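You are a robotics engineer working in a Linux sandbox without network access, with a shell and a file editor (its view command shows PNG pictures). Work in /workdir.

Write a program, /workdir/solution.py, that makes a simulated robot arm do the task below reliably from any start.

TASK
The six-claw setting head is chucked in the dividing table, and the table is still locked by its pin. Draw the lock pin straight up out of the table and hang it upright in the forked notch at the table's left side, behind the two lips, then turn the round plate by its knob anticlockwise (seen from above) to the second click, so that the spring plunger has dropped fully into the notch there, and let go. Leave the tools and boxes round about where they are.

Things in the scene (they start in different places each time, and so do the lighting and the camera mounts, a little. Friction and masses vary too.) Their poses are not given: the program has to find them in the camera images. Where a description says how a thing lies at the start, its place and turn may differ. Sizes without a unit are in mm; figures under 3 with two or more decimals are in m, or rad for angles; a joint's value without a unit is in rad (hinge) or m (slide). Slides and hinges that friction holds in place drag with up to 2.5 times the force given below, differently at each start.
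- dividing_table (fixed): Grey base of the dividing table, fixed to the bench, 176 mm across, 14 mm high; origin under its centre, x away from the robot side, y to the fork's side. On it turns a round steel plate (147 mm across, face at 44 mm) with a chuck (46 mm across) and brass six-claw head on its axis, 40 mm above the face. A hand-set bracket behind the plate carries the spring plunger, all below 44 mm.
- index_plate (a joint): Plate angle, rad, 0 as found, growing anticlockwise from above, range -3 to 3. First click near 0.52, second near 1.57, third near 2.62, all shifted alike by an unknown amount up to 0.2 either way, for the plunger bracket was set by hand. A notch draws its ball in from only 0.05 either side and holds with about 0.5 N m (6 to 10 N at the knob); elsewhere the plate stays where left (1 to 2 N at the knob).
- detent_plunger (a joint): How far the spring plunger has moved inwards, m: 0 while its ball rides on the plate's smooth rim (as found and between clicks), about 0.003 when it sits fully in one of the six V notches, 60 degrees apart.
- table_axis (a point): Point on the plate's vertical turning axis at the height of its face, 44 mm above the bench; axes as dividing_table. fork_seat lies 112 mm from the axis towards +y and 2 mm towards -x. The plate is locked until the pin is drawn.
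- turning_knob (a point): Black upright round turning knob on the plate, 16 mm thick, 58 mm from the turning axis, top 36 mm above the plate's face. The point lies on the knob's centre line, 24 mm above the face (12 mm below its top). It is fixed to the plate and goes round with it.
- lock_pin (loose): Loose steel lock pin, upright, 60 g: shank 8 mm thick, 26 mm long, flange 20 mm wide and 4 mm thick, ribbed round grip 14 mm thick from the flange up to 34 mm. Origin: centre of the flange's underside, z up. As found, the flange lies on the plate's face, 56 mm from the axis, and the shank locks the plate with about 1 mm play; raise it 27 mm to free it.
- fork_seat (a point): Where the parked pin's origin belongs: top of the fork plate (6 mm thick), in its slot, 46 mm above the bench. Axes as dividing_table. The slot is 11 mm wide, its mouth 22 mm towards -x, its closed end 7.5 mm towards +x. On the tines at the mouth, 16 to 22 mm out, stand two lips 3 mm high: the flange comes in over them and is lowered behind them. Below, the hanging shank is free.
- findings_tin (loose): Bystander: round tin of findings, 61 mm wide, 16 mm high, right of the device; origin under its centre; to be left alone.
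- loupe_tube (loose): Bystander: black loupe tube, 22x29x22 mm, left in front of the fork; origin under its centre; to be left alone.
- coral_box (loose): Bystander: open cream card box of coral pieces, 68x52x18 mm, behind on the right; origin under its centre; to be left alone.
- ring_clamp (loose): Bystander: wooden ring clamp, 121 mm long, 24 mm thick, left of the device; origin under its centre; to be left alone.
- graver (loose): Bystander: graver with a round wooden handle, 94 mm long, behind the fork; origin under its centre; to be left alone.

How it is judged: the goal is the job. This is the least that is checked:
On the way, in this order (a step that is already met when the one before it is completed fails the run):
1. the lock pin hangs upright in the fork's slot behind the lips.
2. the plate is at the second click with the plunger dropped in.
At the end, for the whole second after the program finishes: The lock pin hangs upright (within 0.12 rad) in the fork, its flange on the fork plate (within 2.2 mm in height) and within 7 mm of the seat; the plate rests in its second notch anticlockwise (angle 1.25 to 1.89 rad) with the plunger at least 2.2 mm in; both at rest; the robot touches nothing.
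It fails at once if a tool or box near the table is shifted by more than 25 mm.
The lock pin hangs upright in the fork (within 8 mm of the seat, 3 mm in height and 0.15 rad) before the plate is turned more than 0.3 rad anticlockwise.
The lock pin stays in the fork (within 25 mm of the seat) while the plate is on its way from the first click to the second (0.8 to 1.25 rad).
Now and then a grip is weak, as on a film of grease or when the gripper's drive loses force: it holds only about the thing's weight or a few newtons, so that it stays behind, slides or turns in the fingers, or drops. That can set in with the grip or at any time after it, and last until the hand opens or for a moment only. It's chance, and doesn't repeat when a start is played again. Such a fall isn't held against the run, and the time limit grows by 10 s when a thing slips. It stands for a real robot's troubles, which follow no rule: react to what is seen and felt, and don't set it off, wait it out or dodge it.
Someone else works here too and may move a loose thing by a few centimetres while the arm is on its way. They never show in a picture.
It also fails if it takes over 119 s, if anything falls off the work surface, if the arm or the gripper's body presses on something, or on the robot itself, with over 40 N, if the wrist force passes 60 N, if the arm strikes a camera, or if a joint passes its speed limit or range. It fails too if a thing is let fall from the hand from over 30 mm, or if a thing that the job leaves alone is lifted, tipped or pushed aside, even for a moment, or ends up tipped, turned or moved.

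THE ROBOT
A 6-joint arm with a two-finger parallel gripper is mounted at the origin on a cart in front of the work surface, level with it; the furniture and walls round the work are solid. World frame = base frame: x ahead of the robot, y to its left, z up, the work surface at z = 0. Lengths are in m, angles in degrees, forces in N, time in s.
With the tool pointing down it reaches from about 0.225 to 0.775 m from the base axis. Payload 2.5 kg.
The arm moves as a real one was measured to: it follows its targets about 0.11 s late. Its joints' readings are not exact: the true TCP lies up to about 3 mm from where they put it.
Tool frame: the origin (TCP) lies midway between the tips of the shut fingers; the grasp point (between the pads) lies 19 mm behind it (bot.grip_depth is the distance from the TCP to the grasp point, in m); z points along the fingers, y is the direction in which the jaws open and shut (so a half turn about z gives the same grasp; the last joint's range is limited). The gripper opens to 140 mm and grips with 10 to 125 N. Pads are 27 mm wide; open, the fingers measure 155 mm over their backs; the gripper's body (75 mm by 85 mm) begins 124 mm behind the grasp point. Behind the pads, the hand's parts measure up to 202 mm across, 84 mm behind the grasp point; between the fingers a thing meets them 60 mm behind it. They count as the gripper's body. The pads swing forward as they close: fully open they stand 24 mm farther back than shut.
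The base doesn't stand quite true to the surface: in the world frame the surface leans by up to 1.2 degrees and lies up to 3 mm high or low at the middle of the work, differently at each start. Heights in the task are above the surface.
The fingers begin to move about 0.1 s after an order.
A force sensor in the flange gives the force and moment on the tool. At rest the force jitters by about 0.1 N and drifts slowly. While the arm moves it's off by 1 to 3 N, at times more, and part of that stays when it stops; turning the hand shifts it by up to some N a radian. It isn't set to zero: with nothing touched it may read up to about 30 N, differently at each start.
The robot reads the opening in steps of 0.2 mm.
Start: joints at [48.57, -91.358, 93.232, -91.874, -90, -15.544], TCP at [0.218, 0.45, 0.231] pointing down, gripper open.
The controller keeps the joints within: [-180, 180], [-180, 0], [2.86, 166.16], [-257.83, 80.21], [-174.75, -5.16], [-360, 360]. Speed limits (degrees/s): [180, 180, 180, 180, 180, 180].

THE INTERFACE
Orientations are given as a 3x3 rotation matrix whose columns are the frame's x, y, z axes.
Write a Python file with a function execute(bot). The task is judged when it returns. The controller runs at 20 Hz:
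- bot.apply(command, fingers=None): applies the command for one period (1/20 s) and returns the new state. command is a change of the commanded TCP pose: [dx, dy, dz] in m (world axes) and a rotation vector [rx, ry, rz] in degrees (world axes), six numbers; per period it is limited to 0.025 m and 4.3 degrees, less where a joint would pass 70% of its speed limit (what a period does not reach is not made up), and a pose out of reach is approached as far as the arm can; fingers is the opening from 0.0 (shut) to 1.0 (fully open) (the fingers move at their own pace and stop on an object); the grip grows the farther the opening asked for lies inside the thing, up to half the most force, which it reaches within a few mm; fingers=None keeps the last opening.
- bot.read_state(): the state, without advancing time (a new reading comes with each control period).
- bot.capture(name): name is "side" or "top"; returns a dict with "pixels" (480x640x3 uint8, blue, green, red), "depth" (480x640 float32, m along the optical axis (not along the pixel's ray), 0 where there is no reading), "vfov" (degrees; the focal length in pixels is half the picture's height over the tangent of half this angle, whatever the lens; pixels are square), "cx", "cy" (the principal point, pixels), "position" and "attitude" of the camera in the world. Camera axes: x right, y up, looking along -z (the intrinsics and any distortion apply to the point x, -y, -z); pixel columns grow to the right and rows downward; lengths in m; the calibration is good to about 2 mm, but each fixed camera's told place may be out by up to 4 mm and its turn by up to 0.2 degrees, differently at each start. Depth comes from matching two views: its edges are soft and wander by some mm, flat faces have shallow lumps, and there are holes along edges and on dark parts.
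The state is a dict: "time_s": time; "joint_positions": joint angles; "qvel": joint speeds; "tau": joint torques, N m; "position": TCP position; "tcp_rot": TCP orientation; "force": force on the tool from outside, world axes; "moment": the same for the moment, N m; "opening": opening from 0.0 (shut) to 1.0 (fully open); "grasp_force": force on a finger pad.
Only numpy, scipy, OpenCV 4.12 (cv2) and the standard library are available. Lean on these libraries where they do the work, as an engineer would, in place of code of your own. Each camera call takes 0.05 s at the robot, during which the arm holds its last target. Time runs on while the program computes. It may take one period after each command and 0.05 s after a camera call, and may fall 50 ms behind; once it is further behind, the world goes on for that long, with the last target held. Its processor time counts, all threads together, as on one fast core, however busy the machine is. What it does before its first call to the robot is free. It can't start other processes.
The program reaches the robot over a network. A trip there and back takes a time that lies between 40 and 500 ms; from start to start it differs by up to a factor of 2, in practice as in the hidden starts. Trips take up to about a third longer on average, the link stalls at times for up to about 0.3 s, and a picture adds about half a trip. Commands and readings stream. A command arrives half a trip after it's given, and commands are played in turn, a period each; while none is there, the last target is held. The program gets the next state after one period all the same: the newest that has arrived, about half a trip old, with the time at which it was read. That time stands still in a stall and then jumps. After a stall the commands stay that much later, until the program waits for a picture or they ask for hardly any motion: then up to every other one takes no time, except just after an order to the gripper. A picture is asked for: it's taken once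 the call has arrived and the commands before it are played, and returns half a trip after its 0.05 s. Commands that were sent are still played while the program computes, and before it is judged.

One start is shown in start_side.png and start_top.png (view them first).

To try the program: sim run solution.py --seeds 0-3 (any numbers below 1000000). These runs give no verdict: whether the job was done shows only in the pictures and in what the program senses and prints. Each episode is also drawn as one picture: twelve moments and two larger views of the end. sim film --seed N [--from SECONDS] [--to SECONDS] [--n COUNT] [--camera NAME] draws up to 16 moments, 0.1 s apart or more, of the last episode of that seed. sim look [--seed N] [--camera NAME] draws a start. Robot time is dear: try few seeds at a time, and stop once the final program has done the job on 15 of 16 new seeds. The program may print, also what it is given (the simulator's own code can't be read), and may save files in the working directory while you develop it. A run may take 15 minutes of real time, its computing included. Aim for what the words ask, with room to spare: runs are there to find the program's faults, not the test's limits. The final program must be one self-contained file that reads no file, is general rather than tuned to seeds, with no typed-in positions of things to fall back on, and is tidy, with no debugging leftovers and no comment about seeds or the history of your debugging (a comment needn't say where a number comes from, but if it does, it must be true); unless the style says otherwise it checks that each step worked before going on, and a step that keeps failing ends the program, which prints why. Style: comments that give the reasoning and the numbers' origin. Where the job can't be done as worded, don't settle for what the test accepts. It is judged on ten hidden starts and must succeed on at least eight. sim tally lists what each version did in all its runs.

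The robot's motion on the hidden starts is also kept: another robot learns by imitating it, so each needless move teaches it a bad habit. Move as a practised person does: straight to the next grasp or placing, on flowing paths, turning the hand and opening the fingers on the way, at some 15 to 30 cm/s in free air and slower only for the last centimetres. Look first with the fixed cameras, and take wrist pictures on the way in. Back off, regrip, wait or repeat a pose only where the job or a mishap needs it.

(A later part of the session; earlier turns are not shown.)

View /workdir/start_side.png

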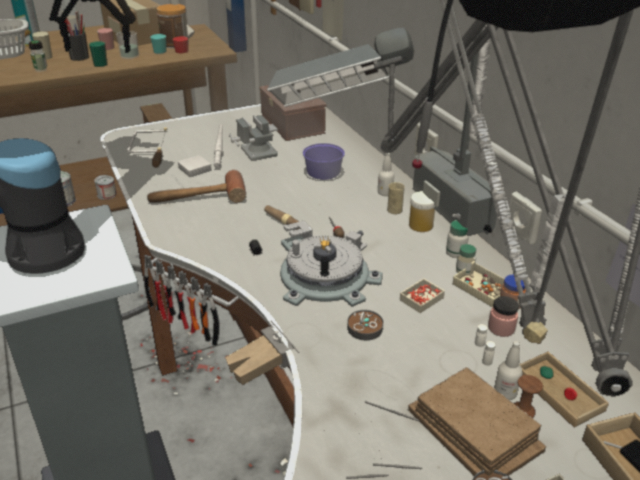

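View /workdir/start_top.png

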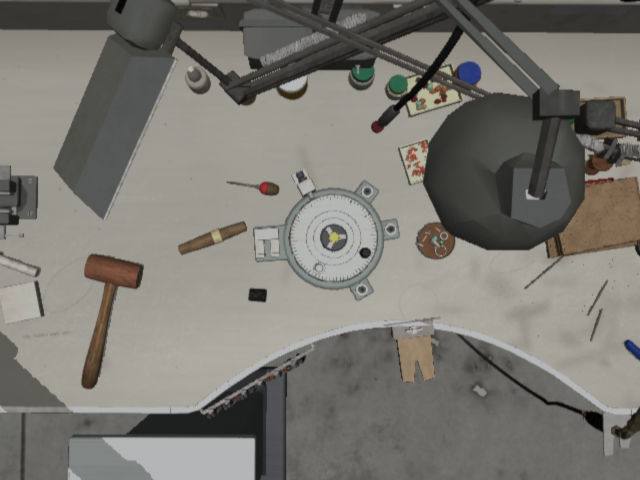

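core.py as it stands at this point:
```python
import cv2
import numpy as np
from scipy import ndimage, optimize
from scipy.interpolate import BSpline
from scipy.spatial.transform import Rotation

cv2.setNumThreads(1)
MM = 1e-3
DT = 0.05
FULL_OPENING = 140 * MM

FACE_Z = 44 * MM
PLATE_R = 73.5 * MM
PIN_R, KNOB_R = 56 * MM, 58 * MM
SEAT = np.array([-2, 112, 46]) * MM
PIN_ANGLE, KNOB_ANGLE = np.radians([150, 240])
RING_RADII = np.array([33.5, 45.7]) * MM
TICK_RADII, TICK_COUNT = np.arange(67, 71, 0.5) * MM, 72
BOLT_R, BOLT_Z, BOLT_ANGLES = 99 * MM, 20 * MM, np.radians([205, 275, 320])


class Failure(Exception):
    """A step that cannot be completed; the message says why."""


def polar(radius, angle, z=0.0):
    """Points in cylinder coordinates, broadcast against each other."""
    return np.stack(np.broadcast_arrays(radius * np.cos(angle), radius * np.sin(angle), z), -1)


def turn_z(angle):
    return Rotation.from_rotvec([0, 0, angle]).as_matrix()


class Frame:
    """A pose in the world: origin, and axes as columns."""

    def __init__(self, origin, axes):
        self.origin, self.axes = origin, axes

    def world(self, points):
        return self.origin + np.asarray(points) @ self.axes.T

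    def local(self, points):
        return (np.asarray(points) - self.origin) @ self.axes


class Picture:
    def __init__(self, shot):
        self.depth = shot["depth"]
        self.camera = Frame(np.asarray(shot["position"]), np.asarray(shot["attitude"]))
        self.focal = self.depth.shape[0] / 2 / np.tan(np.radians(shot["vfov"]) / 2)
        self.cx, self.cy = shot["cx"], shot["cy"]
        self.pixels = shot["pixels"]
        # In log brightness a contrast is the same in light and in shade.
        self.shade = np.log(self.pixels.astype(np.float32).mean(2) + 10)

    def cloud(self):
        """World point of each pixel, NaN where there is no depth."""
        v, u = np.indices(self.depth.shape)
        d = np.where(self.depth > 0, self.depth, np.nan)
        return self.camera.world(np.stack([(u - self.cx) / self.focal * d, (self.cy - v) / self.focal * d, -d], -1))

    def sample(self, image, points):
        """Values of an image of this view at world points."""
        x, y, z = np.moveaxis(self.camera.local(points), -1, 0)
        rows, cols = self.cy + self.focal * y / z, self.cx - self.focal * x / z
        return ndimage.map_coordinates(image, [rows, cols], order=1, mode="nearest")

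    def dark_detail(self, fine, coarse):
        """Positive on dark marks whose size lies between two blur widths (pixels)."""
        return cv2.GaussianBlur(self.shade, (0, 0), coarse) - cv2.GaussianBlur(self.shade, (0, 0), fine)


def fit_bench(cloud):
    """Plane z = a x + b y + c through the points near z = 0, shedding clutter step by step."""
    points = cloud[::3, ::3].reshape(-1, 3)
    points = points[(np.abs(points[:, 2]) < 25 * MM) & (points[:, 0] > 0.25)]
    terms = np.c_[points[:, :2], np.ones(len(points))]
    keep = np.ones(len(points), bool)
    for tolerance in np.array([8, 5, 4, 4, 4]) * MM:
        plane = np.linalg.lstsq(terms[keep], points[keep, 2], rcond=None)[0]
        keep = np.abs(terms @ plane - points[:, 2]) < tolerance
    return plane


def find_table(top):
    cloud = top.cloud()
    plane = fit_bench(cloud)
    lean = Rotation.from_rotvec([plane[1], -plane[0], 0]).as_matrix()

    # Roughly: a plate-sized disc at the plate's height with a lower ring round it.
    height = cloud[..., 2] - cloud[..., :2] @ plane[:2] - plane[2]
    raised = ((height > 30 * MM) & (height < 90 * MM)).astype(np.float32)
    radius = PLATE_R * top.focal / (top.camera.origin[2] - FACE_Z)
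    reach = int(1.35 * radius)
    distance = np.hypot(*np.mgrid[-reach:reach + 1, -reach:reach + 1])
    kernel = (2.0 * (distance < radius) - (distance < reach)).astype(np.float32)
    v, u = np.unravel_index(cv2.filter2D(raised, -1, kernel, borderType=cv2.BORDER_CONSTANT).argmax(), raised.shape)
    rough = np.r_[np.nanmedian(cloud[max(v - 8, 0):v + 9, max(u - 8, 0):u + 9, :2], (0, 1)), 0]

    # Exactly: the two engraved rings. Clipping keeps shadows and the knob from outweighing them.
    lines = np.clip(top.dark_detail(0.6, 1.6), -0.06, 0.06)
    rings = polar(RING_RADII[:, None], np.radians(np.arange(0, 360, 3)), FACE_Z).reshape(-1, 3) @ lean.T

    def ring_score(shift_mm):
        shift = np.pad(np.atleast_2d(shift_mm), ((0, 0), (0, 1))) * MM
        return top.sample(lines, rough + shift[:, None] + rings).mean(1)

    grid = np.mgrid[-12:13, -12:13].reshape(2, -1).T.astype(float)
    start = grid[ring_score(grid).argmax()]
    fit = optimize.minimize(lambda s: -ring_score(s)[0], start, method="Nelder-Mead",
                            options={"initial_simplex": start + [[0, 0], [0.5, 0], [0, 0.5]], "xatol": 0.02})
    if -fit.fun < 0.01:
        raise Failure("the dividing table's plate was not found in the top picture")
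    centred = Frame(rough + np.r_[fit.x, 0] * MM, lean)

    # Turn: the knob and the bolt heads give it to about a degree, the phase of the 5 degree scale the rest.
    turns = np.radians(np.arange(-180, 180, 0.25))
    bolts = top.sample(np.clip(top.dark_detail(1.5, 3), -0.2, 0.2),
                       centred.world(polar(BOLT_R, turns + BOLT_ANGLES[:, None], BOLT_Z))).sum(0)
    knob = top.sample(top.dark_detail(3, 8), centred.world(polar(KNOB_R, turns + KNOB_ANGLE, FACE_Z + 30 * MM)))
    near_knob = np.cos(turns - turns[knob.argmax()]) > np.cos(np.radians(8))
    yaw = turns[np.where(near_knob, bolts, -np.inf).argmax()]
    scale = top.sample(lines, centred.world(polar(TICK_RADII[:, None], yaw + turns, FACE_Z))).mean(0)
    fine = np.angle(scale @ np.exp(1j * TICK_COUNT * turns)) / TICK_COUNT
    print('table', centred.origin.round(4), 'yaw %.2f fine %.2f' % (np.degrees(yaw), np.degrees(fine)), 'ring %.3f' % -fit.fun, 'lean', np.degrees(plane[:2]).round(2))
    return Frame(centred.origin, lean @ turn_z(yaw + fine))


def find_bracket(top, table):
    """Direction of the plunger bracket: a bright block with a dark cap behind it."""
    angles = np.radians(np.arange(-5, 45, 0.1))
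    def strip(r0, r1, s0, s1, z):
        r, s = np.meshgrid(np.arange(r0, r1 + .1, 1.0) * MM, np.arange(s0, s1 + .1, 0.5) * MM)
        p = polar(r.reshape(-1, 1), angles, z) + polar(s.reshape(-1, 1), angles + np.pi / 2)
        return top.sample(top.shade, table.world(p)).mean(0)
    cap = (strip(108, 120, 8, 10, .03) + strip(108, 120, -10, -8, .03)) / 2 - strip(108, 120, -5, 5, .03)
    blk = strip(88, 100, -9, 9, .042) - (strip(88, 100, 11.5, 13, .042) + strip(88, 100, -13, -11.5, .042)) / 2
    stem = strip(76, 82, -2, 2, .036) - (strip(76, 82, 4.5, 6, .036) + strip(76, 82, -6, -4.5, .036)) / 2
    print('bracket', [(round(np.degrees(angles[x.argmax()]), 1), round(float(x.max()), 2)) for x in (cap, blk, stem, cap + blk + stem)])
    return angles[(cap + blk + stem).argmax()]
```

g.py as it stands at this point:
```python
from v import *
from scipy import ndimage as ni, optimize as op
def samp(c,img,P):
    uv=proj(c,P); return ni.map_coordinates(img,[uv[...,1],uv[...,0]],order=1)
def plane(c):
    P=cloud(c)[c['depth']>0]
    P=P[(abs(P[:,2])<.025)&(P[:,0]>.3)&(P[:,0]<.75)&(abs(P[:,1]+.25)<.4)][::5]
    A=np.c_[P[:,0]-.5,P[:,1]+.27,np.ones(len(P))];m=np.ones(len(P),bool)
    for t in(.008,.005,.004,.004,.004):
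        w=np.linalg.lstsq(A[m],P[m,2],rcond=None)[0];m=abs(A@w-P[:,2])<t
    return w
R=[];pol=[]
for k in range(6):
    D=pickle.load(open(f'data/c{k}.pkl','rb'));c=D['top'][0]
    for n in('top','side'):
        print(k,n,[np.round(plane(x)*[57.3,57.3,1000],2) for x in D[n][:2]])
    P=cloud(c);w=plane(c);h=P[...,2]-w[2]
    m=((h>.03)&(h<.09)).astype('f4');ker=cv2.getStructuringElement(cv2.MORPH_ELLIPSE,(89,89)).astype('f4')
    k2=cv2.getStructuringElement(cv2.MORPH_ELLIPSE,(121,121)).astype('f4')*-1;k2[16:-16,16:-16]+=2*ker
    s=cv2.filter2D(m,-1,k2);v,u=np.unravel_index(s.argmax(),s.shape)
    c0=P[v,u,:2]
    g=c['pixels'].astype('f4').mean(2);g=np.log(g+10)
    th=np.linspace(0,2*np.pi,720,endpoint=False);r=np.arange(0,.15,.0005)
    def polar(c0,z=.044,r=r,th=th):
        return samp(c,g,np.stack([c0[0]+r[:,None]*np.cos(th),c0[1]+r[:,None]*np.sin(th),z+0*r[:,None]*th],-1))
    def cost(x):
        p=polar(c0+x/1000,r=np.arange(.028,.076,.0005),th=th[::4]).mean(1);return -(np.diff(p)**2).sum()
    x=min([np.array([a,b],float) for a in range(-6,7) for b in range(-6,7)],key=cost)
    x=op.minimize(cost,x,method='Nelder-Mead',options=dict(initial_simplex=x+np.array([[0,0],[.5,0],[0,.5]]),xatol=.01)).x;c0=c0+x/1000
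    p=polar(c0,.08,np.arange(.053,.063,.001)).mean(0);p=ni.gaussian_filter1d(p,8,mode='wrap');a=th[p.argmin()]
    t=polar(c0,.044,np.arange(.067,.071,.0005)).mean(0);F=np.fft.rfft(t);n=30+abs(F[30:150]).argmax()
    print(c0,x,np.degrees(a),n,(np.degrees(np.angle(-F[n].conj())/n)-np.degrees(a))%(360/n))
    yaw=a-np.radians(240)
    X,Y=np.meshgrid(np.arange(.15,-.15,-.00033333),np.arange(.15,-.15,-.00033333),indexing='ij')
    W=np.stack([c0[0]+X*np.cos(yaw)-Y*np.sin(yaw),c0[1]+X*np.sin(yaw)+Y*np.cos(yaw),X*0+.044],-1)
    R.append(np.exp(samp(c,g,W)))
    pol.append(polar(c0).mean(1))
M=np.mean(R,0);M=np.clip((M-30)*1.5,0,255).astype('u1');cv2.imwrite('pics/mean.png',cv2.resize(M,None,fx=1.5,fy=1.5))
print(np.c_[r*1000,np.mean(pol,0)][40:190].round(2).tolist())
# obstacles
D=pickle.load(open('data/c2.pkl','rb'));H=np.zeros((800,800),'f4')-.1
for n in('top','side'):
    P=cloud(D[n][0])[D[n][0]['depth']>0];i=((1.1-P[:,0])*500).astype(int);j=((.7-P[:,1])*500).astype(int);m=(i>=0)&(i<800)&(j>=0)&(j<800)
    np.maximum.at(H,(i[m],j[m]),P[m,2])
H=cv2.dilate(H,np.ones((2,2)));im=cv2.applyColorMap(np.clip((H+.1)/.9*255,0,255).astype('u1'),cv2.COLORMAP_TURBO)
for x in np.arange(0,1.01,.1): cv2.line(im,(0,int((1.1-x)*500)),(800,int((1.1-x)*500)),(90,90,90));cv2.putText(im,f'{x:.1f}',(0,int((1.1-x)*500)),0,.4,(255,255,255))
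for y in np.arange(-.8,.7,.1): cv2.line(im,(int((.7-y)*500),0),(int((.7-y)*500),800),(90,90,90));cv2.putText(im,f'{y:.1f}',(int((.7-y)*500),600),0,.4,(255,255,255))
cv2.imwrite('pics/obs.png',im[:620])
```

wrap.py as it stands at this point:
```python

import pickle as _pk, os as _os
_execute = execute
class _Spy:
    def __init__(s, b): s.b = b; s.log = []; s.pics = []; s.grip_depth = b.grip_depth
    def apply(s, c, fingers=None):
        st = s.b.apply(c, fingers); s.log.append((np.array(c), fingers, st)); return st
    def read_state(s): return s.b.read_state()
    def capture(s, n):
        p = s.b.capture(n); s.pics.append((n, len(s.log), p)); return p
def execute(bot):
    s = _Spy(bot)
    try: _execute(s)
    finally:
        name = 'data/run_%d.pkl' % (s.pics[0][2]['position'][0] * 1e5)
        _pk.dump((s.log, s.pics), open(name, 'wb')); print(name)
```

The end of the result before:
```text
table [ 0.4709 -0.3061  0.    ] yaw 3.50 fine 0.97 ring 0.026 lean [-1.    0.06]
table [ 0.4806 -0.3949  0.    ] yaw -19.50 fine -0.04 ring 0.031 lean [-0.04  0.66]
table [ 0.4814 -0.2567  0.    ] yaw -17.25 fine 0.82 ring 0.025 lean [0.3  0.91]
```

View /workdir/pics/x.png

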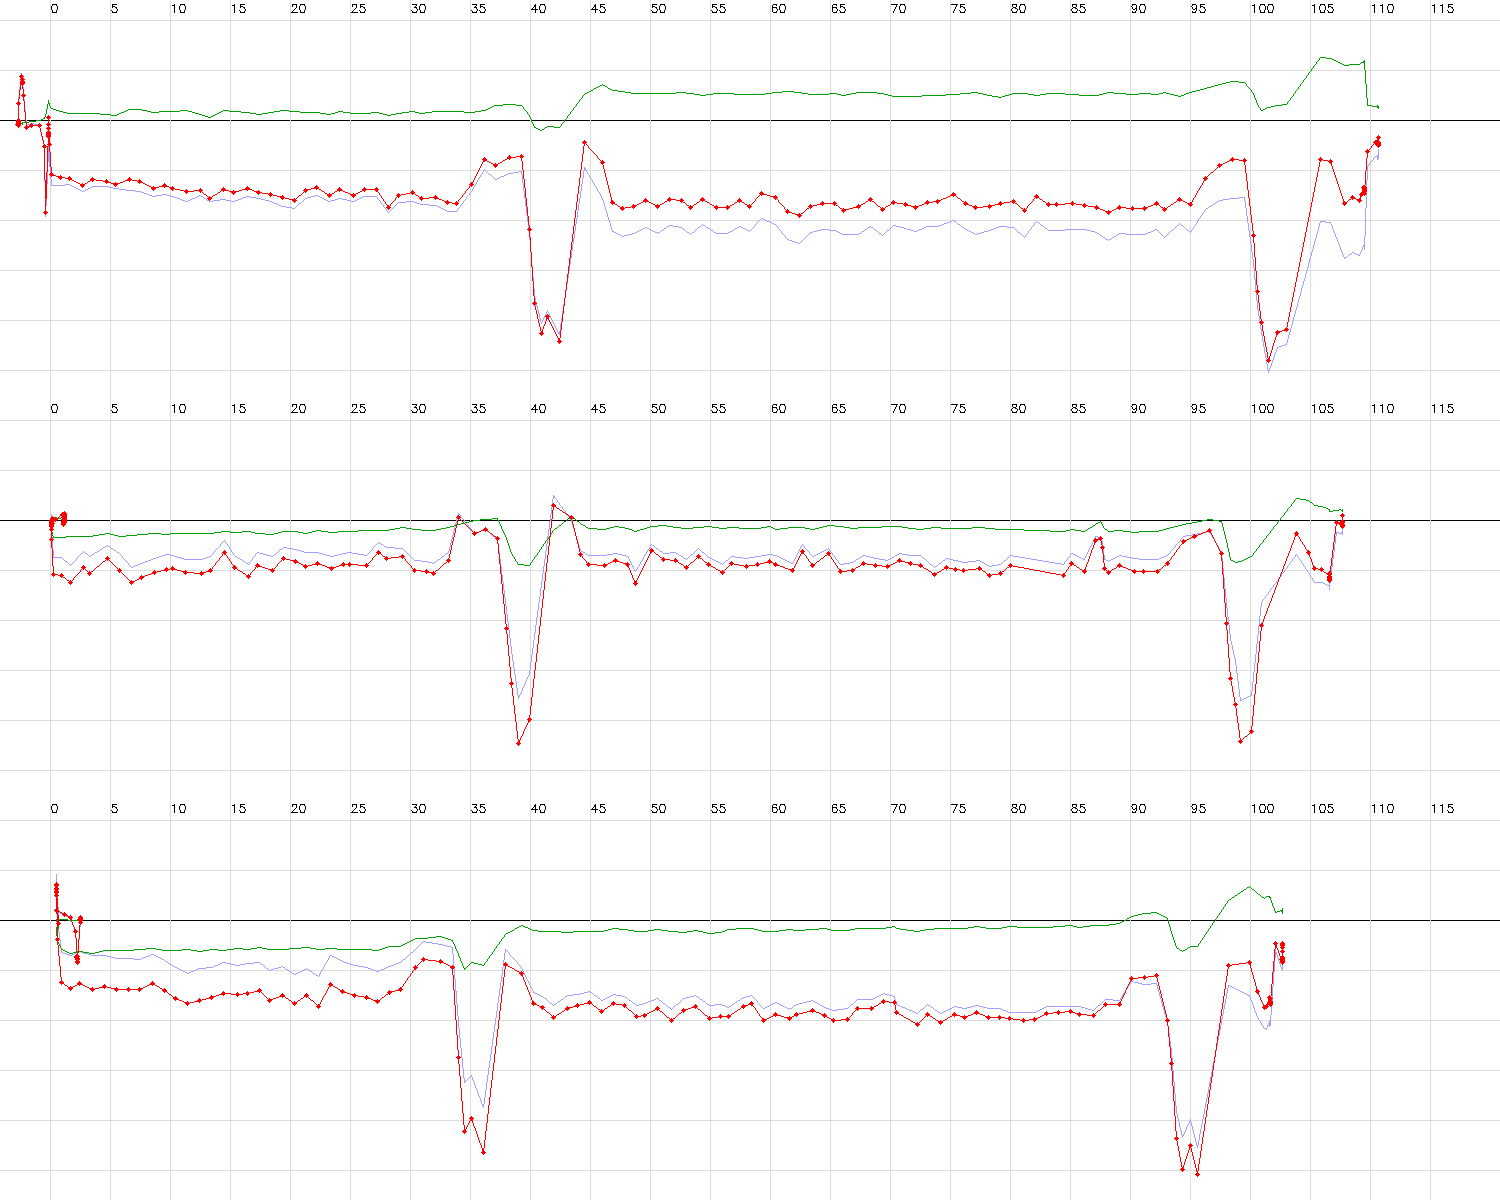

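```bash
cd /workdir; cat > solution.py <<'E'
"""Park a dividing table's lock pin in its fork, then turn the plate to the second click.

The top picture gives the table's pose. Camera and arm disagree by several mm, more than the
fork's slot allows, so the hand centres itself on the pin by touch and then moves relative to
that grasp. The clicks are felt: the first one tells where the second lies.

Lengths are in m and angles in rad. "Table frame" is the frame of dividing_table.
"""
import cv2
import numpy as np
from scipy import ndimage, optimize
from scipy.interpolate import BSpline
from scipy.spatial.transform import Rotation

cv2.setNumThreads(1)    # the processor time of all threads counts

MM = 1e-3
DEG = np.pi / 180
UP = np.array([0.0, 0.0, 1.0])
DT = 0.05
FULL_OPENING = 140 * MM

# The table, from the task's description.
FACE_Z, PLATE_R = 44 * MM, 73.5 * MM
PIN_R, PIN_TOP = 56 * MM, 34 * MM
KNOB_R = 58 * MM
SEAT = np.array([-2, 112, 46]) * MM
FIRST_CLICK, CLICK_PITCH, CLICK_SPREAD = 30 * DEG, 60 * DEG, 0.2

# The table, measured in rectified top pictures (table frame, plate as found).
PIN_ANGLE, KNOB_ANGLE = 150 * DEG, 240 * DEG
RING_RADII = np.array([33.5, 45.7]) * MM
TICK_RADII, TICK_COUNT = np.arange(67, 71, 0.5) * MM, 72
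BOLT_R, BOLT_Z, BOLT_ANGLES = 99 * MM, 20 * MM, np.array([205, 275, 320]) * DEG

# Grasping. The widths are the openings read when both pads just touch.
PIN_WIDTH, KNOB_WIDTH = 14.2 * MM, 16.2 * MM
APPROACH_OPENING = 40 * MM      # 12 mm a side, for the camera's and the arm's errors together
TIP_HEIGHT = 13 * MM            # fingertips above the face: clear of the flange even if 6 mm out
SQUEEZE = 2.1 * MM              # about 17 N: ample for 60 g, and the pin slides if it is pressed
FINGER_GIVE = 0.7 * MM          # measured: how far a lone touching finger yields per N of grasp_force

# The flange fits between the lips and the closed end from 6 mm before the seat to 3.5 mm past it.
PARKED = SEAT - [1 * MM, 0, 0]

# Loads at the knob above the plate's running friction. A notch's far flank was measured at about 15 N.
FLANK_LOAD, CLICK_LOAD, CLIMB_LOAD = 3.5, 7.0, 11.0
FLANK_LEAD = 2.0 * MM / KNOB_R  # the arm yields about this much while it presses lightly on the flank

ATTEMPTS = 4


class Failure(Exception):
    """A step that cannot be completed; the message says why."""


# ---------------------------------------------------------------- geometry

def polar(radius, angle, z=0.0):
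    """Points from cylinder coordinates, which are broadcast against each other."""
    return np.stack(np.broadcast_arrays(radius * np.cos(angle), radius * np.sin(angle), z), -1)


def turn_z(angle):
    return Rotation.from_rotvec(angle * UP).as_matrix()


def square_grid(reach, pitch):
    """Level offsets up to `reach` either way."""
    ticks = np.arange(-reach, reach + pitch / 2, pitch)
    return np.stack(np.meshgrid(ticks, ticks, [0.0]), -1).reshape(-1, 3)


class Frame:
    """A pose in the world: origin, and axes as columns."""

    def __init__(self, origin, axes):
        self.origin, self.axes = origin, axes

    def world(self, points):
        return self.origin + np.asarray(points) @ self.axes.T

    def local(self, points):
        return (np.asarray(points) - self.origin) @ self.axes

    def shifted(self, offset):
        return Frame(self.world(offset), self.axes)

    def hand(self, jaw_angle):
        """Tool orientation pointing down this frame's z, the jaws closing along `jaw_angle`."""
        return self.axes @ turn_z(jaw_angle - np.pi / 2) @ np.diag([-1.0, 1.0, -1.0])


HOLE = polar(PIN_R, PIN_ANGLE, FACE_Z)


# ---------------------------------------------------------------- seeing

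class Picture:
    def __init__(self, shot):
        self.depth = shot["depth"]
        self.camera = Frame(np.asarray(shot["position"]), np.asarray(shot["attitude"]))
        self.focal = self.depth.shape[0] / 2 / np.tan(shot["vfov"] * DEG / 2)
        self.cx, self.cy = shot["cx"], shot["cy"]
        # In log brightness a contrast is the same in light and in shade.
        self.shade = np.log(shot["pixels"].mean(2, dtype=np.float32) + 10)
        # Thin dark lines, clipped so that shadows' edges do not outweigh them.
        self.lines = np.clip(self.dark_detail(0.6, 1.6), -0.06, 0.06)

    def dark_detail(self, fine, coarse):
        """Positive on dark marks whose size lies between two blur widths (pixels)."""
        return cv2.GaussianBlur(self.shade, (0, 0), coarse) - cv2.GaussianBlur(self.shade, (0, 0), fine)

    def cloud(self):
        """World point of each pixel, NaN where there is no depth."""
        v, u = np.indices(self.depth.shape)
        rays = np.stack([(u - self.cx) / self.focal, (self.cy - v) / self.focal, -np.ones(u.shape)], -1)
        return self.camera.world(rays * np.where(self.depth > 0, self.depth, np.nan)[..., None])

    def sample(self, image, points, order=1):
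        """Values of an image of this view where the world points appear."""
        x, y, z = np.moveaxis(self.camera.local(points), -1, 0)
        rows, columns = self.cy + self.focal * y / z, self.cx - self.focal * x / z
        return ndimage.map_coordinates(image, [rows, columns], order=order, mode="nearest")

    def rise(self, points):
        """How much nearer than each world point the seen surface is, NaN without a reading."""
        seen = self.sample(self.depth, points, order=0)
        return np.where(seen > 0, -self.camera.local(points)[..., 2] - seen, np.nan)


def fit_bench(cloud):
    """Plane z = a x + b y + c through the points near z = 0, shedding clutter step by step."""
    points = cloud[::3, ::3].reshape(-1, 3)
    points = points[(np.abs(points[:, 2]) < 25 * MM) & (points[:, 0] > 0.25)]    # not the cart
    terms = np.c_[points[:, :2], np.ones(len(points))]
    keep = np.ones(len(points), bool)
    for tolerance in np.array([8, 5, 4, 4, 4]) * MM:
        plane = np.linalg.lstsq(terms[keep], points[keep, 2], rcond=None)[0]
        keep = np.abs(terms @ plane - points[:, 2]) < tolerance
    return plane


def find_table(top):
    """The table frame. Its height is taken as 0, which is nearer the truth than the depth readings."""
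    cloud = top.cloud()
    plane = fit_bench(cloud)
    lean = Rotation.from_rotvec([plane[1], -plane[0], 0]).as_matrix()

    # Roughly: a disc of the plate's size and height with lower ground round it.
    height = cloud[..., 2] - cloud[..., :2] @ plane[:2] - plane[2]
    raised = ((height > 30 * MM) & (height < 90 * MM)).astype(np.float32)
    radius = PLATE_R * top.focal / (top.camera.origin[2] - FACE_Z)
    reach = int(1.35 * radius)
    distance = np.hypot(*np.mgrid[-reach:reach + 1, -reach:reach + 1])
    kernel = (2.0 * (distance < radius) - (distance < reach)).astype(np.float32)
    match = cv2.filter2D(raised, -1, kernel, borderType=cv2.BORDER_CONSTANT)
    v, u = np.unravel_index(match.argmax(), match.shape)
    patch = cloud[max(v - 8, 0):v + 9, max(u - 8, 0):u + 9, :2]
    rough = Frame(np.r_[np.nanmedian(patch, (0, 1)), 0], lean)

    # Exactly: the two rings engraved on the face. They score about 0.03, a plain face about 0.
    rings = polar(RING_RADII[:, None], np.arange(0, 360, 3) * DEG, FACE_Z).reshape(-1, 3)

    def ring_score(shifts):
        return top.sample(top.lines, rough.world(shifts[..., None, :] + rings)).mean(-1)

    grid = square_grid(12 * MM, MM)
    start = grid[ring_score(grid).argmax(), :2]
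    fit = optimize.minimize(lambda xy: -ring_score(np.r_[xy, 0]), start, method="Nelder-Mead", options={
        "initial_simplex": start + 0.5 * MM * np.eye(3, 2), "xatol": 0.02 * MM})
    if -fit.fun < 0.01:
        raise Failure("the dividing table's plate was not found in the top picture")
    centred = rough.shifted(np.r_[fit.x, 0])

    # Its turn: the knob and the bolt heads pick the right tick of the 5 degree scale, whose phase
    # gives the rest.
    turns = np.arange(-180, 180, 0.25) * DEG
    knob = top.sample(top.dark_detail(3, 8), centred.world(polar(KNOB_R, KNOB_ANGLE + turns, FACE_Z + 30 * MM)))
    bolts = top.sample(top.dark_detail(1.5, 3), centred.world(polar(BOLT_R, BOLT_ANGLES[:, None] + turns, BOLT_Z)))
    near_knob = np.cos(turns - turns[knob.argmax()]) > np.cos(8 * DEG)
    yaw = turns[np.where(near_knob, bolts.sum(0), -np.inf).argmax()]
    scale = top.sample(top.lines, centred.world(polar(TICK_RADII[:, None], yaw + turns, FACE_Z))).mean(0)
    yaw += np.angle(scale @ np.exp(1j * TICK_COUNT * turns)) / TICK_COUNT
    return Frame(centred.origin, lean @ turn_z(yaw))


def is_hidden(top, table, place):
    """Whether the arm is in the way of a pin standing at `place` (table frame)."""
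    rise = top.rise(table.world(place + square_grid(14 * MM, 2 * MM)))
    return np.mean(rise > 100 * MM) > 0.02 or np.mean(np.isnan(rise)) > 0.5


def find_standing_pin(top, table, place):
    """Origin of an upright pin within 20 mm of `place` (table frame), or None."""
    # Its top is a bright disc with a dark outline.
    grid = place + square_grid(20 * MM, 0.5 * MM)
    angles = np.arange(0, 360, 15) * DEG
    outline, disc = (top.sample(top.lines, table.world(grid[:, None] + polar(r, angles, PIN_TOP))).mean(1)
                     for r in (7 * MM, 4.5 * MM))
    score = outline - disc
    pin = grid[score.argmax()]
    # Depth blurs it into a bump of 25 to 30 mm and misplaces that by some mm.
    rise = top.rise(table.world(pin + PIN_TOP * UP + square_grid(8 * MM, 2 * MM))) + PIN_TOP
    face = np.nanmedian(top.rise(table.world(polar(40 * MM, angles[:9], FACE_Z))))
    return pin if score.max() > 0.04 and np.sum(rise - face > 17 * MM) >= 5 else None


def is_parked(pin):
    return pin is not None and np.linalg.norm((pin - PARKED)[:2]) < 4 * MM


# ---------------------------------------------------------------- moving

class Arm:
    """Keeps the commanded pose, since the states that come back are `lag` behind it."""

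    ACCELERATION = 0.5
    TURN_RATE = 70 * DEG    # below the controller's 86 degrees/s, so that no command is cut short

    def __init__(self, bot):
        self.bot = bot
        self.state = bot.read_state()
        self.position, self.rotation = np.array(self.state["position"]), np.array(self.state["tcp_rot"])
        self.opening = self.gap
        self.lag = 0.8      # the slowest link, until a move has measured it

    @property
    def gap(self):
        return self.state["opening"] * FULL_OPENING

    @property
    def pad_force(self):
        return self.state["grasp_force"]

    @property
    def deflection(self):
        """At rest this shows contact (about 5 N per mm) without the force sensor's offset."""
        return self.state["position"] - self.position

    def step(self, position=None, rotation=None, opening=None):
        position = self.position if position is None else position
        rotation = self.rotation if rotation is None else rotation
        self.opening = self.opening if opening is None else opening
        turn = Rotation.from_matrix(rotation @ self.rotation.T).as_rotvec(degrees=True)
        self.state = self.bot.apply(np.r_[position - self.position, turn],
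                                    None if opening is None else opening / FULL_OPENING)
        self.position, self.rotation = position, rotation

    def wait_for(self, condition, timeout=2.0):
        for _ in range(round(timeout / DT)):
            if condition():
                return True
            self.step()
        return condition()

    def settle(self, watch=lambda: None):
        """Hold until a fresh state shows the last command played and the arm at rest."""
        for _ in range(round(self.lag / DT)):
            self.step()
            watch()
        since = self.state["time_s"]
        self.wait_for(lambda: self.state["time_s"] > since and np.abs(self.state["qvel"]).max() < 0.2)
        watch()

    def look(self):
        picture = Picture(self.bot.capture("top"))
        self.state = self.bot.read_state()
        return picture

    def follow(self, points, speeds, rotation=None, opening=None, during=(0.0, 0.8), stop=lambda: False):
        """Move along a spline with the given control points and speed limits.

        The hand turns and opens over the share `during` of the way. False if `stop` ended the move.
        """
        points = np.vstack([self.position, points])
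        degree = min(2, len(points) - 1)
        knots = np.r_[[0] * degree, np.linspace(0, 1, len(points) - degree + 1), [1] * degree]
        u = np.linspace(0, 1, 600)
        path = BSpline(knots, points, degree)(u)
        steps = np.maximum(np.linalg.norm(np.diff(path, axis=0), axis=1), 1e-9)
        way = np.r_[0, np.cumsum(steps)]
        share = np.clip((way / way[-1] - during[0]) / (during[1] - during[0]), 0, 1)
        share = share ** 2 * (3 - 2 * share)
        first_rotation, first_opening = self.rotation, self.opening
        turn = np.zeros(3) if rotation is None else Rotation.from_matrix(rotation @ self.rotation.T).as_rotvec()

        # The fastest timing within the limits on speed, cornering, turning and acceleration.
        bend = np.linalg.norm(np.gradient(np.gradient(path, way, axis=0), way, axis=0), axis=1)
        limit = np.min([BSpline(knots, np.r_[speeds[0], speeds], degree)(u),
                        np.sqrt(self.ACCELERATION / (bend + 1e-6)),
                        self.TURN_RATE / (np.linalg.norm(turn) * np.abs(np.gradient(share, way)) + 1e-6)], axis=0)
        limit[[0, -1]] = 0
        ramp = 2 * self.ACCELERATION * way
        squared = np.minimum(np.minimum.accumulate(limit ** 2 - ramp) + ramp,
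                             np.minimum.accumulate((limit ** 2 + ramp)[::-1])[::-1] - ramp)
        speed = np.sqrt(np.maximum(squared, 0))
        times = np.r_[0, np.cumsum(2 * steps / (speed[1:] + speed[:-1] + 1e-9))]

        sent, lags = [], []
        for t in np.linspace(0, times[-1], int(times[-1] / DT) + 2)[1:]:
            part = np.interp(t, times, share)
            self.step(np.array([np.interp(t, times, axis) for axis in path.T]),
                      Rotation.from_rotvec(part * turn).as_matrix() @ first_rotation,
                      None if opening is None else first_opening + part * (opening - first_opening))
            sent.insert(0, self.position)
            if np.linalg.norm(self.state["position"] - points[0]) > 20 * MM:
                lags.append(np.linalg.norm(np.array(sent) - self.state["position"], axis=1).argmin() * DT)
            if stop():
                return False
        if len(lags) > 10:
            self.lag = np.median(lags)
        return True

    def reach(self, site, point, rotation):
        """Arc over the table's parts (at most 84 mm high) and come straight down on `point`."""
        here = site.local(self.position)
        clear = 112 * MM
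        way = [[*point[:2], np.clip(here[2], clear, 160 * MM)], point + 26 * MM * UP, point]
        speeds = [0.28, 0.12, 0.05]
        during = (0.0, 0.85)
        if here[2] < 90 * MM:    # first slip the fingers off what they stand round
            way = [[*here[:2], 85 * MM], [*here[:2], clear]] + way
            speeds = [0.15, 0.25] + speeds
            during = (0.15, 0.85)
        self.follow(site.world(way), speeds, rotation, APPROACH_OPENING, during)

    def grip(self, width):
        """Close on a round upright thing, moving the hand sideways until it is midway between the pads.

        While only one pad touches, the opening tells how far off the middle is and the wrist force on
        which side. Each state gives that place outright, so the link's delay does no harm.
        """
        start, jaw = self.position, self.rotation[:, 1]
        loose = width + 0.7 * MM
        untouched, touches = self.state["force"], []
        shift = middle = 0.0
        for _ in range(round(4 / DT)):
            shift += np.clip(middle - shift, -0.8 * MM, 0.8 * MM)
            self.step(start + shift * jaw, opening=max(self.opening - 1.5 * MM, loose))
            if self.pad_force < 0.05 and not touches:
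                untouched = self.state["force"]
            elif self.pad_force > 0.2 and self.gap > width + 0.3 * MM:
                touches.append([(self.state["position"] - start) @ jaw,
                                (self.gap - width) / 2 + FINGER_GIVE * self.pad_force + 0.3 * MM,
                                (self.state["force"] - untouched) @ jaw])
                hand_at, distance, push = np.transpose(touches)
                middle = np.median(hand_at + np.sign(push.sum()) * distance)
            if self.gap < loose + 0.4 * MM and abs(middle - shift) < 0.1 * MM:
                break
        self.step(opening=width - SQUEEZE)
        return self.wait_for(lambda: self.pad_force > 10, timeout=self.lag + 0.8)

    def release(self):
        self.step(opening=30 * MM)
        if not self.wait_for(lambda: self.gap > 22 * MM):
            raise Failure("the fingers do not open")


# ---------------------------------------------------------------- the pin

def pin_lost(arm):
    return arm.pad_force < 0.5 and arm.gap < PIN_WIDTH - SQUEEZE / 2


def carry_to_fork(arm, site, pin):
    """Take the gripped pin from `pin` (table frame) to the seat. True if it was set down there."""
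    held = site.local(arm.state["position"]) - pin
    if np.linalg.norm(pin - HOLE) < 10 * MM:
        # 27 mm frees the pin; by 48 mm even one that has slid to the fingertips is clear of the hole.
        # It enters by the slot's mouth, where the round shank centres itself, the flange high over the lips.
        way = [pin + 40 * MM * UP, pin + 52 * MM * UP, SEAT + np.array([-44, -35, 42]) * MM,
               SEAT + np.array([-42, 0, 20]) * MM, SEAT + np.array([-24, 0, 18]) * MM]
        speeds = [0.09, 0.15, 0.18, 0.09, 0.05]
    else:    # it already hangs in the slot, but not behind the lips
        way, speeds = [pin + 18 * MM * UP], [0.04]
    way += [PARKED + 18 * MM * UP, PARKED + 6 * MM * UP, PARKED - 1 * MM * UP]
    speeds += [0.04, 0.022, 0.012]

    lift = []

    def lost_or_landed():
        # A pin that has slid down in the fingers lands early.
        lift.append(arm.state["force"][2])
        over_seat = np.linalg.norm((site.local(arm.position) - held - PARKED)[:2]) < 3 * MM
        return pin_lost(arm) or (over_seat and lift[-1] > np.median(lift[-12:]) + 6)

    arm.follow(site.world(way + held), speeds, stop=lost_or_landed)
    for _ in range(4):
        if not pin_lost(arm):
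            arm.settle()
        if pin_lost(arm):
            return False
        pressed = arm.deflection[2]
        if pressed > 1.5 * MM:
            arm.follow([arm.state["position"]], [0.03])
        if pressed > 0.3 * MM or arm.pad_force < 8:    # a slack grip cannot press, so the picture must tell
            return True
        arm.follow([arm.position - 1.2 * MM * site.axes[:, 2]], [0.012])
    return True


def search_pin(arm, table):
    """Draw the arm back out of the top camera's view and see where the pin stands."""
    back = table.origin * (1 - 0.2 / np.linalg.norm(table.origin)) + 0.14 * UP
    arm.follow([[*arm.position[:2], 0.14], back], [0.15, 0.28])
    top = arm.look()
    for place in (HOLE, SEAT - [8 * MM, 0, 0]):
        pin = find_standing_pin(top, table, place)
        if pin is not None:
            return pin
    raise Failure("the pin has fallen and stands neither in its hole nor in the fork")


def knob_pose(site, angle):
    """Hand pose for the knob at a plate angle. The jaws close along its path, so they push it by form."""
    return (site.world(polar(KNOB_R, KNOB_ANGLE + angle, FACE_Z + TIP_HEIGHT)),
            site.hand(KNOB_ANGLE + angle + np.pi / 2))


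def reach_knob(arm, site):
    position, rotation = knob_pose(site, 0.0)
    arm.reach(site, site.local(position), rotation)


def park_pin(arm, table):
    """Hang the pin in the fork and end with the fingers round the knob.

    Returns the table frame as the arm finds it, which differs from the camera's by some mm.
    """
    site, pin = table, HOLE
    for _ in range(ATTEMPTS):
        # The jaws close across the slot: that is the direction in which the pin must be exact.
        arm.reach(site, pin + TIP_HEIGHT * UP, site.hand(-np.pi / 2))
        placed = False
        if arm.grip(PIN_WIDTH):
            site = site.shifted([0, (site.local(arm.state["position"]) - pin)[1], 0])
            placed = carry_to_fork(arm, site, pin)
        arm.release()
        if placed:
            reach_knob(arm, site)
            top = arm.look()
            if is_hidden(top, table, SEAT) or is_parked(find_standing_pin(top, table, SEAT)):
                return site
        print("The pin is not parked; looking for it.")
        seen = search_pin(arm, table)
        if is_parked(seen):
            reach_knob(arm, site)
            return site
        pin = HOLE if np.linalg.norm(seen - HOLE) < 30 * MM else np.array([seen[0], SEAT[1], SEAT[2]])
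    raise Failure(f"the pin could not be parked in {ATTEMPTS} attempts")


# ---------------------------------------------------------------- the plate

class Dial:
    """Turns the plate by the gripped knob and notes where its load rises against a notch's far flank."""

    def __init__(self, arm, site):
        self.arm, self.site = arm, site
        self.angles, self.drags = [], []
        self.load = 0.0     # the present drag above the running friction, N at the knob
        self.flank = None   # where the load last rose through FLANK_LOAD
        self.second = None  # where the second notch's flank is, from the last click felt

    def angle_of(self, position):
        x, y, _ = self.site.local(position) @ turn_z(KNOB_ANGLE)
        return np.arctan2(y, x)

    @property
    def angle(self):
        return self.angle_of(self.arm.state["position"])

    @property
    def slack(self):
        return self.arm.pad_force < 5 or self.arm.gap > KNOB_WIDTH + 1 * MM

    def feel(self):
        if self.slack:
            return
        # The torque about the axis; the force alone would include the pads' twist on the knob.
        state, angle = self.arm.state, self.angle
        torque = np.cross(state["position"] - self.site.origin, state["force"]) + state["moment"]
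        drag = -torque @ self.site.axes[:, 2] / KNOB_R
        # The running friction is read before the notch's near flank, which pulls for about 4 degrees.
        behind = angle - np.array(self.angles)
        running = np.array(self.drags)[(behind > 5 * DEG) & (behind < 20 * DEG)]
        load = drag - np.median(running) if len(running) >= 3 else 0.0
        if load > FLANK_LOAD >= self.load:
            crossing = np.interp(FLANK_LOAD, [self.load, load], [self.angles[-1], angle])
            self.flank = max(crossing, angle - 1.5 * DEG)    # a stall in the link leaves a gap in the readings
        if load > CLICK_LOAD:
            for clicks_left in (1, 0):
                second = self.flank + clicks_left * CLICK_PITCH
                if abs(second - FIRST_CLICK - CLICK_PITCH) < CLICK_SPREAD + 5 * DEG:
                    self.second = second
        self.load = load
        self.angles.append(angle)
        self.drags.append(drag)

    def goal(self):
        """Lightly against the second notch's flank or, with no click felt yet, past its last possible place."""
        if self.second is None:
            return FIRST_CLICK + CLICK_PITCH + CLICK_SPREAD + 8 * DEG
        return self.second + FLANK_LEAD

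    def turn(self, goal):
        """Swing the hand about the axis to the angle that `goal()` gives at each moment, and rest there."""
        arm = self.arm
        angle = start = self.angle_of(arm.position)
        offset, rotation = self.site.local(arm.position), self.site.axes.T @ arm.rotation
        direction, speed = np.sign(goal() - angle), 0.0
        while not self.slack and (left := direction * (goal() - angle) * KNOB_R) > 1e-6:
            # About a reading per mm until a click has been felt; gently into the goal.
            speed = min(speed + 0.008, 0.024 if self.second is None else 0.055, 0.006 + 4 * left)
            angle += direction * min(speed * DT, left) / KNOB_R
            swing = turn_z(angle - start)
            arm.step(self.site.world(swing @ offset), self.site.axes @ swing @ rotation)
            if direction > 0:
                self.feel()
        arm.settle(self.feel if direction > 0 else lambda: None)

    def turn_to(self, angle):
        self.turn(lambda: angle)

    def regrip(self):
        """A slack grip has let the knob fall behind, against the pad that pushes it."""
        angle = self.angle - max(self.arm.gap - KNOB_WIDTH, 0) / 2 / KNOB_R
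        self.arm.step(opening=max(self.arm.gap + 10 * MM, 30 * MM))
        position, rotation = knob_pose(self.site, angle)
        self.arm.follow([position], [0.04], rotation)
        self.arm.wait_for(lambda: self.arm.gap > 26 * MM and self.arm.pad_force < 0.05)
        self.arm.grip(KNOB_WIDTH)


def turn_plate(arm, site):
    """From fingers round the knob to the plate in its second notch.

    The notch's pull hardly beats the plate's friction, so the ball is brought right up to the far flank.
    """
    # The pin fixed the frame along y; centring on the knob gives the rest.
    start, jaw = site.local(arm.position), arm.rotation[:, 1] @ site.axes
    if arm.grip(KNOB_WIDTH):
        site = site.shifted([(site.local(arm.position) - start) @ jaw / jaw[0], 0, 0])
    dial = Dial(arm, site)
    goal = dial.goal
    for _ in range(3 * ATTEMPTS):
        dial.turn(goal)
        goal = dial.goal
        if dial.slack:
            print("The grip on the knob is slack; gripping again.")
            dial.regrip()
        elif dial.second is None:
            print("No click was felt; turning back to try again.")
            dial.turn_to(FIRST_CLICK + CLICK_PITCH - CLICK_SPREAD - 15 * DEG)
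        elif dial.load > FLANK_LOAD:
            if dial.load > CLIMB_LOAD:    # the ball may have begun to climb out
                dial.turn_to(dial.second)
            return
        elif abs(dial.flank - dial.second) < 1 * DEG and dial.angle > dial.second + 2.5 * DEG:
            print("The plate has passed the second click; coming back to it.")
            dial.turn_to(dial.second - 8 * DEG)
        else:
            further = dial.angle_of(arm.position) + 1 * MM / KNOB_R
            goal = lambda: further
    raise Failure("the plate could not be brought to rest in the second notch")


def execute(bot):
    arm = Arm(bot)
    try:
        table = find_table(arm.look())
        site = park_pin(arm, table)
        turn_plate(arm, site)
        arm.release()
        arm.follow([arm.position + 55 * MM * site.axes[:, 2]], [0.15])
        print("Done: the pin is parked and the plate is in its second notch.")
    except Failure as reason:
        print(f"Stopped: {reason}.")
E
cat > wrap.py <<'E'

import pickle as _pk, os as _os
_execute = execute
class _Spy:
    def __init__(s, b): s.b = b; s.log = []; s.pics = []; s.grip_depth = b.grip_depth
    def apply(s, c, fingers=None):
        st = s.b.apply(c, fingers); s.log.append((np.array(c), fingers, st)); return st
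    def read_state(s): return s.b.read_state()
    def capture(s, n):
        p = s.b.capture(n); s.pics.append((n, len(s.log), p)); return p
def _trace(obj, name, fmt):
    f = getattr(obj, name) if not isinstance(obj, dict) else obj[name]
    def g(*a, **k):
        r = f(*a, **k); print(' ', name, fmt(r, *a)); return r
    obj.__setitem__(name, g) if isinstance(obj, dict) else setattr(obj, name, g)
_d = lambda a: None if a is None else round(float(a / DEG), 1)
_trace(Dial, 'turn', lambda r, d, *a: 't%.1f ang %s flank %s second %s load %.1f pad %.1f' % (d.arm.state['time_s'], _d(d.angle), _d(d.flank), _d(d.second), d.load, d.arm.pad_force))
_trace(Arm, 'grip', lambda r, a, w: '%s t%.1f pad %.1f lag %.2f' % (r, a.state['time_s'], a.pad_force, a.lag))
_trace(globals(), 'carry_to_fork', lambda r, a, s, p: '%s t%.1f defl %s pad %.1f' % (r, a.state['time_s'], (a.deflection @ s.axes / MM).round(2), a.pad_force))
_trace(globals(), 'find_standing_pin', lambda r, t, T, p: None if r is None else ((r - p) / MM).round(1))
_trace(globals(), 'is_hidden', lambda r, *a: r)
def execute(bot):
    s = _Spy(bot)
    try:
        _execute(s)
        print('  end t%.1f' % s.read_state()['time_s'])
        for i in range(16): s.apply(np.zeros(6))
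        a = Arm(s); T = find_table(Picture(s.pics[0][2]))
        a.follow([[*a.position[:2], .15], T.origin * (1 - 0.24 / np.linalg.norm(T.origin)) + 0.15 * UP], [.2, .3]); s.capture('top'); s.capture('side')
    finally:
        name = 'data/run_%d.pkl' % (s.pics[0][2]['position'][0] * 1e5)
        _pk.dump((s.log, s.pics), open(name, 'wb')); print(' ', name)
E
rm data/run_*; cat solution.py wrap.py > dev.py; sim run dev.py --seeds 2-9
```

```text
seed 2: ran (25.46 s, 0.67 s of it while the program computed)
  peaks (forces smoothed over 0.04 s; joint_speed as a share of its limit): {'wrist_N': 22.39, 'joint_speed': 0.48}
  printed:
      grip True t6.6 pad 14.9 lag 0.40
      carry_to_fork True t10.0 defl [ 0.43 -0.09  0.66] pad 17.1
      is_hidden False
      find_standing_pin [-0.5 -0.5  0. ]
      grip True t15.2 pad 14.1 lag 0.40
      turn t19.2 ang 93.9 flank 93.6 second 93.6 load 7.8 pad 18.4
    Done: the pin is parked and the plate is in its second notch.
      end t20.4
      data/run_42588.pkl
seed 3: ran (27.36 s, 0.72 s of it while the program computed)
  peaks (forces smoothed over 0.04 s; joint_speed as a share of its limit): {'wrist_N': 21.7, 'joint_speed': 0.44}
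  printed:
      grip True t7.4 pad 15.9 lag 0.50
      carry_to_fork True t11.0 defl [ 0.46 -0.39  0.93] pad 16.8
      is_hidden False
      find_standing_pin [-0.5 -1.   0. ]
      grip True t16.4 pad 17.4 lag 0.50
      turn t19.8 ang 81.5 flank 46.7 second 80.6 load 3.5 pad 18.3
      turn t20.7 ang 81.9 flank 81.5 second 81.5 load 8.5 pad 18.3
    Done: the pin is parked and the plate is in its second notch.
      end t21.9
      data/run_41851.pkl
seed 4: ran (26.28 s, 0.82 s of it while the program computed)
  peaks (forces smoothed over 0.04 s; joint_speed as a share of its limit): {'wrist_N': 21.55, 'joint_speed': 0.47}
  printed:
      grip True t7.0 pad 17.4 lag 0.45
      carry_to_fork True t10.6 defl [ 0.56 -0.13  0.91] pad 18.4
      is_hidden False
      find_standing_pin [ 0. -1.  0.]
      grip True t15.9 pad 18.8 lag 0.45
      turn t19.8 ang 93.8 flank 93.6 second 93.5 load 6.0 pad 20.0
    Done: the pin is parked and the plate is in its second notch.
      end t21.0
      data/run_46428.pkl
seed 5: ran (26.47 s, 0.78 s of it while the program computed)
  peaks (forces smoothed over 0.04 s; joint_speed as a share of its limit): {'wrist_N': 20.9, 'joint_speed': 0.46}
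  printed:
      grip True t6.9 pad 12.3 lag 0.40
      carry_to_fork True t10.4 defl [ 0.48 -0.27  0.84] pad 17.0
      is_hidden False
      find_standing_pin [-0.5  0.   0. ]
      grip True t15.8 pad 17.7 lag 0.45
      turn t19.2 ang 80.7 flank 80.1 second 80.1 load 14.3 pad 18.5
      turn t20.1 ang 79.8 flank 80.1 second 80.1 load 14.3 pad 18.4
    Done: the pin is parked and the plate is in its second notch.
      end t21.3
      data/run_42240.pkl
seed 6: ran (28.22 s, 0.23 s of it while the program computed)
  peaks (forces smoothed over 0.04 s; joint_speed as a share of its limit): {'wrist_N': 24.99, 'joint_speed': 0.46}
  printed:
      grip True t6.8 pad 17.1 lag 0.60
      carry_to_fork True t10.4 defl [ 0.47 -0.25  0.83] pad 18.3
      is_hidden False
      find_standing_pin [-1.5 -1.5  0. ]
      grip True t16.4 pad 17.5 lag 0.60
      turn t21.1 ang 103.4 flank 103.1 second 103.2 load 6.8 pad 18.8
    Done: the pin is parked and the plate is in its second notch.
      end t22.5
      data/run_45061.pkl
seed 7: ran (26.87 s, 0.25 s of it while the program computed)
  peaks (forces smoothed over 0.04 s; joint_speed as a share of its limit): {'wrist_N': 21.53, 'joint_speed': 0.47}
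  printed:
      grip True t6.3 pad 16.9 lag 0.50
      carry_to_fork True t9.8 defl [ 0.37 -0.12  0.6 ] pad 17.9
      is_hidden False
      find_standing_pin [-1.  -0.5  0. ]
      grip True t15.5 pad 18.5 lag 0.70
      turn t19.2 ang 85.7 flank 85.2 second 85.2 load 11.9 pad 20.0
      turn t20.2 ang 84.8 flank 85.2 second 85.2 load 11.9 pad 19.8
    Done: the pin is parked and the plate is in its second notch.
      end t21.4
      data/run_43523.pkl
seed 8: ran (25.33 s, 0.28 s of it while the program computed)
  peaks (forces smoothed over 0.04 s; joint_speed as a share of its limit): {'wrist_N': 25.86, 'joint_speed': 0.47}
  printed:
      grip True t6.5 pad 14.9 lag 0.55
      carry_to_fork True t10.0 defl [ 0.54 -0.15  0.82] pad 17.3
      is_hidden False
      find_standing_pin [-0.5 -1.5  0. ]
      grip True t14.9 pad 14.2 lag 0.35
      turn t18.5 ang 87.5 flank 26.1 second 86.1 load 0.9 pad 19.7
      turn t19.2 ang 87.8 flank 87.6 second 87.6 load 7.7 pad 19.8
    Done: the pin is parked and the plate is in its second notch.
      end t20.3
      data/run_43051.pkl
seed 9: ran (26.09 s, 0.22 s of it while the program computed)
  peaks (forces smoothed over 0.04 s; joint_speed as a share of its limit): {'wrist_N': 22.86, 'joint_speed': 0.47}
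  printed:
      grip True t6.6 pad 16.5 lag 0.55
      carry_to_fork True t10.2 defl [ 0.48 -0.18  0.82] pad 17.5
      is_hidden False
      find_standing_pin [-1.  -0.5  0. ]
      grip True t15.8 pad 17.7 lag 0.55
      turn t19.2 ang 80.9 flank 80.7 second 80.2 load 6.0 pad 19.2
    Done: the pin is parked and the plate is in its second notch.
      end t20.5
      data/run_43707.pkl
seed 2 drawn, picture: /workdir/pics/film_20_2.png
seed 3 drawn, picture: /workdir/pics/film_20_3.png
seed 4 drawn, picture: /workdir/pics/film_20_4.png
seed 5 drawn, picture: /workdir/pics/film_20_5.png
seed 6 drawn, picture: /workdir/pics/film_20_6.png
seed 7 drawn, picture: /workdir/pics/film_20_7.png
seed 8 drawn, picture: /workdir/pics/film_20_8.png
seed 9 drawn, picture: /workdir/pics/film_20_9.png
8 run
```

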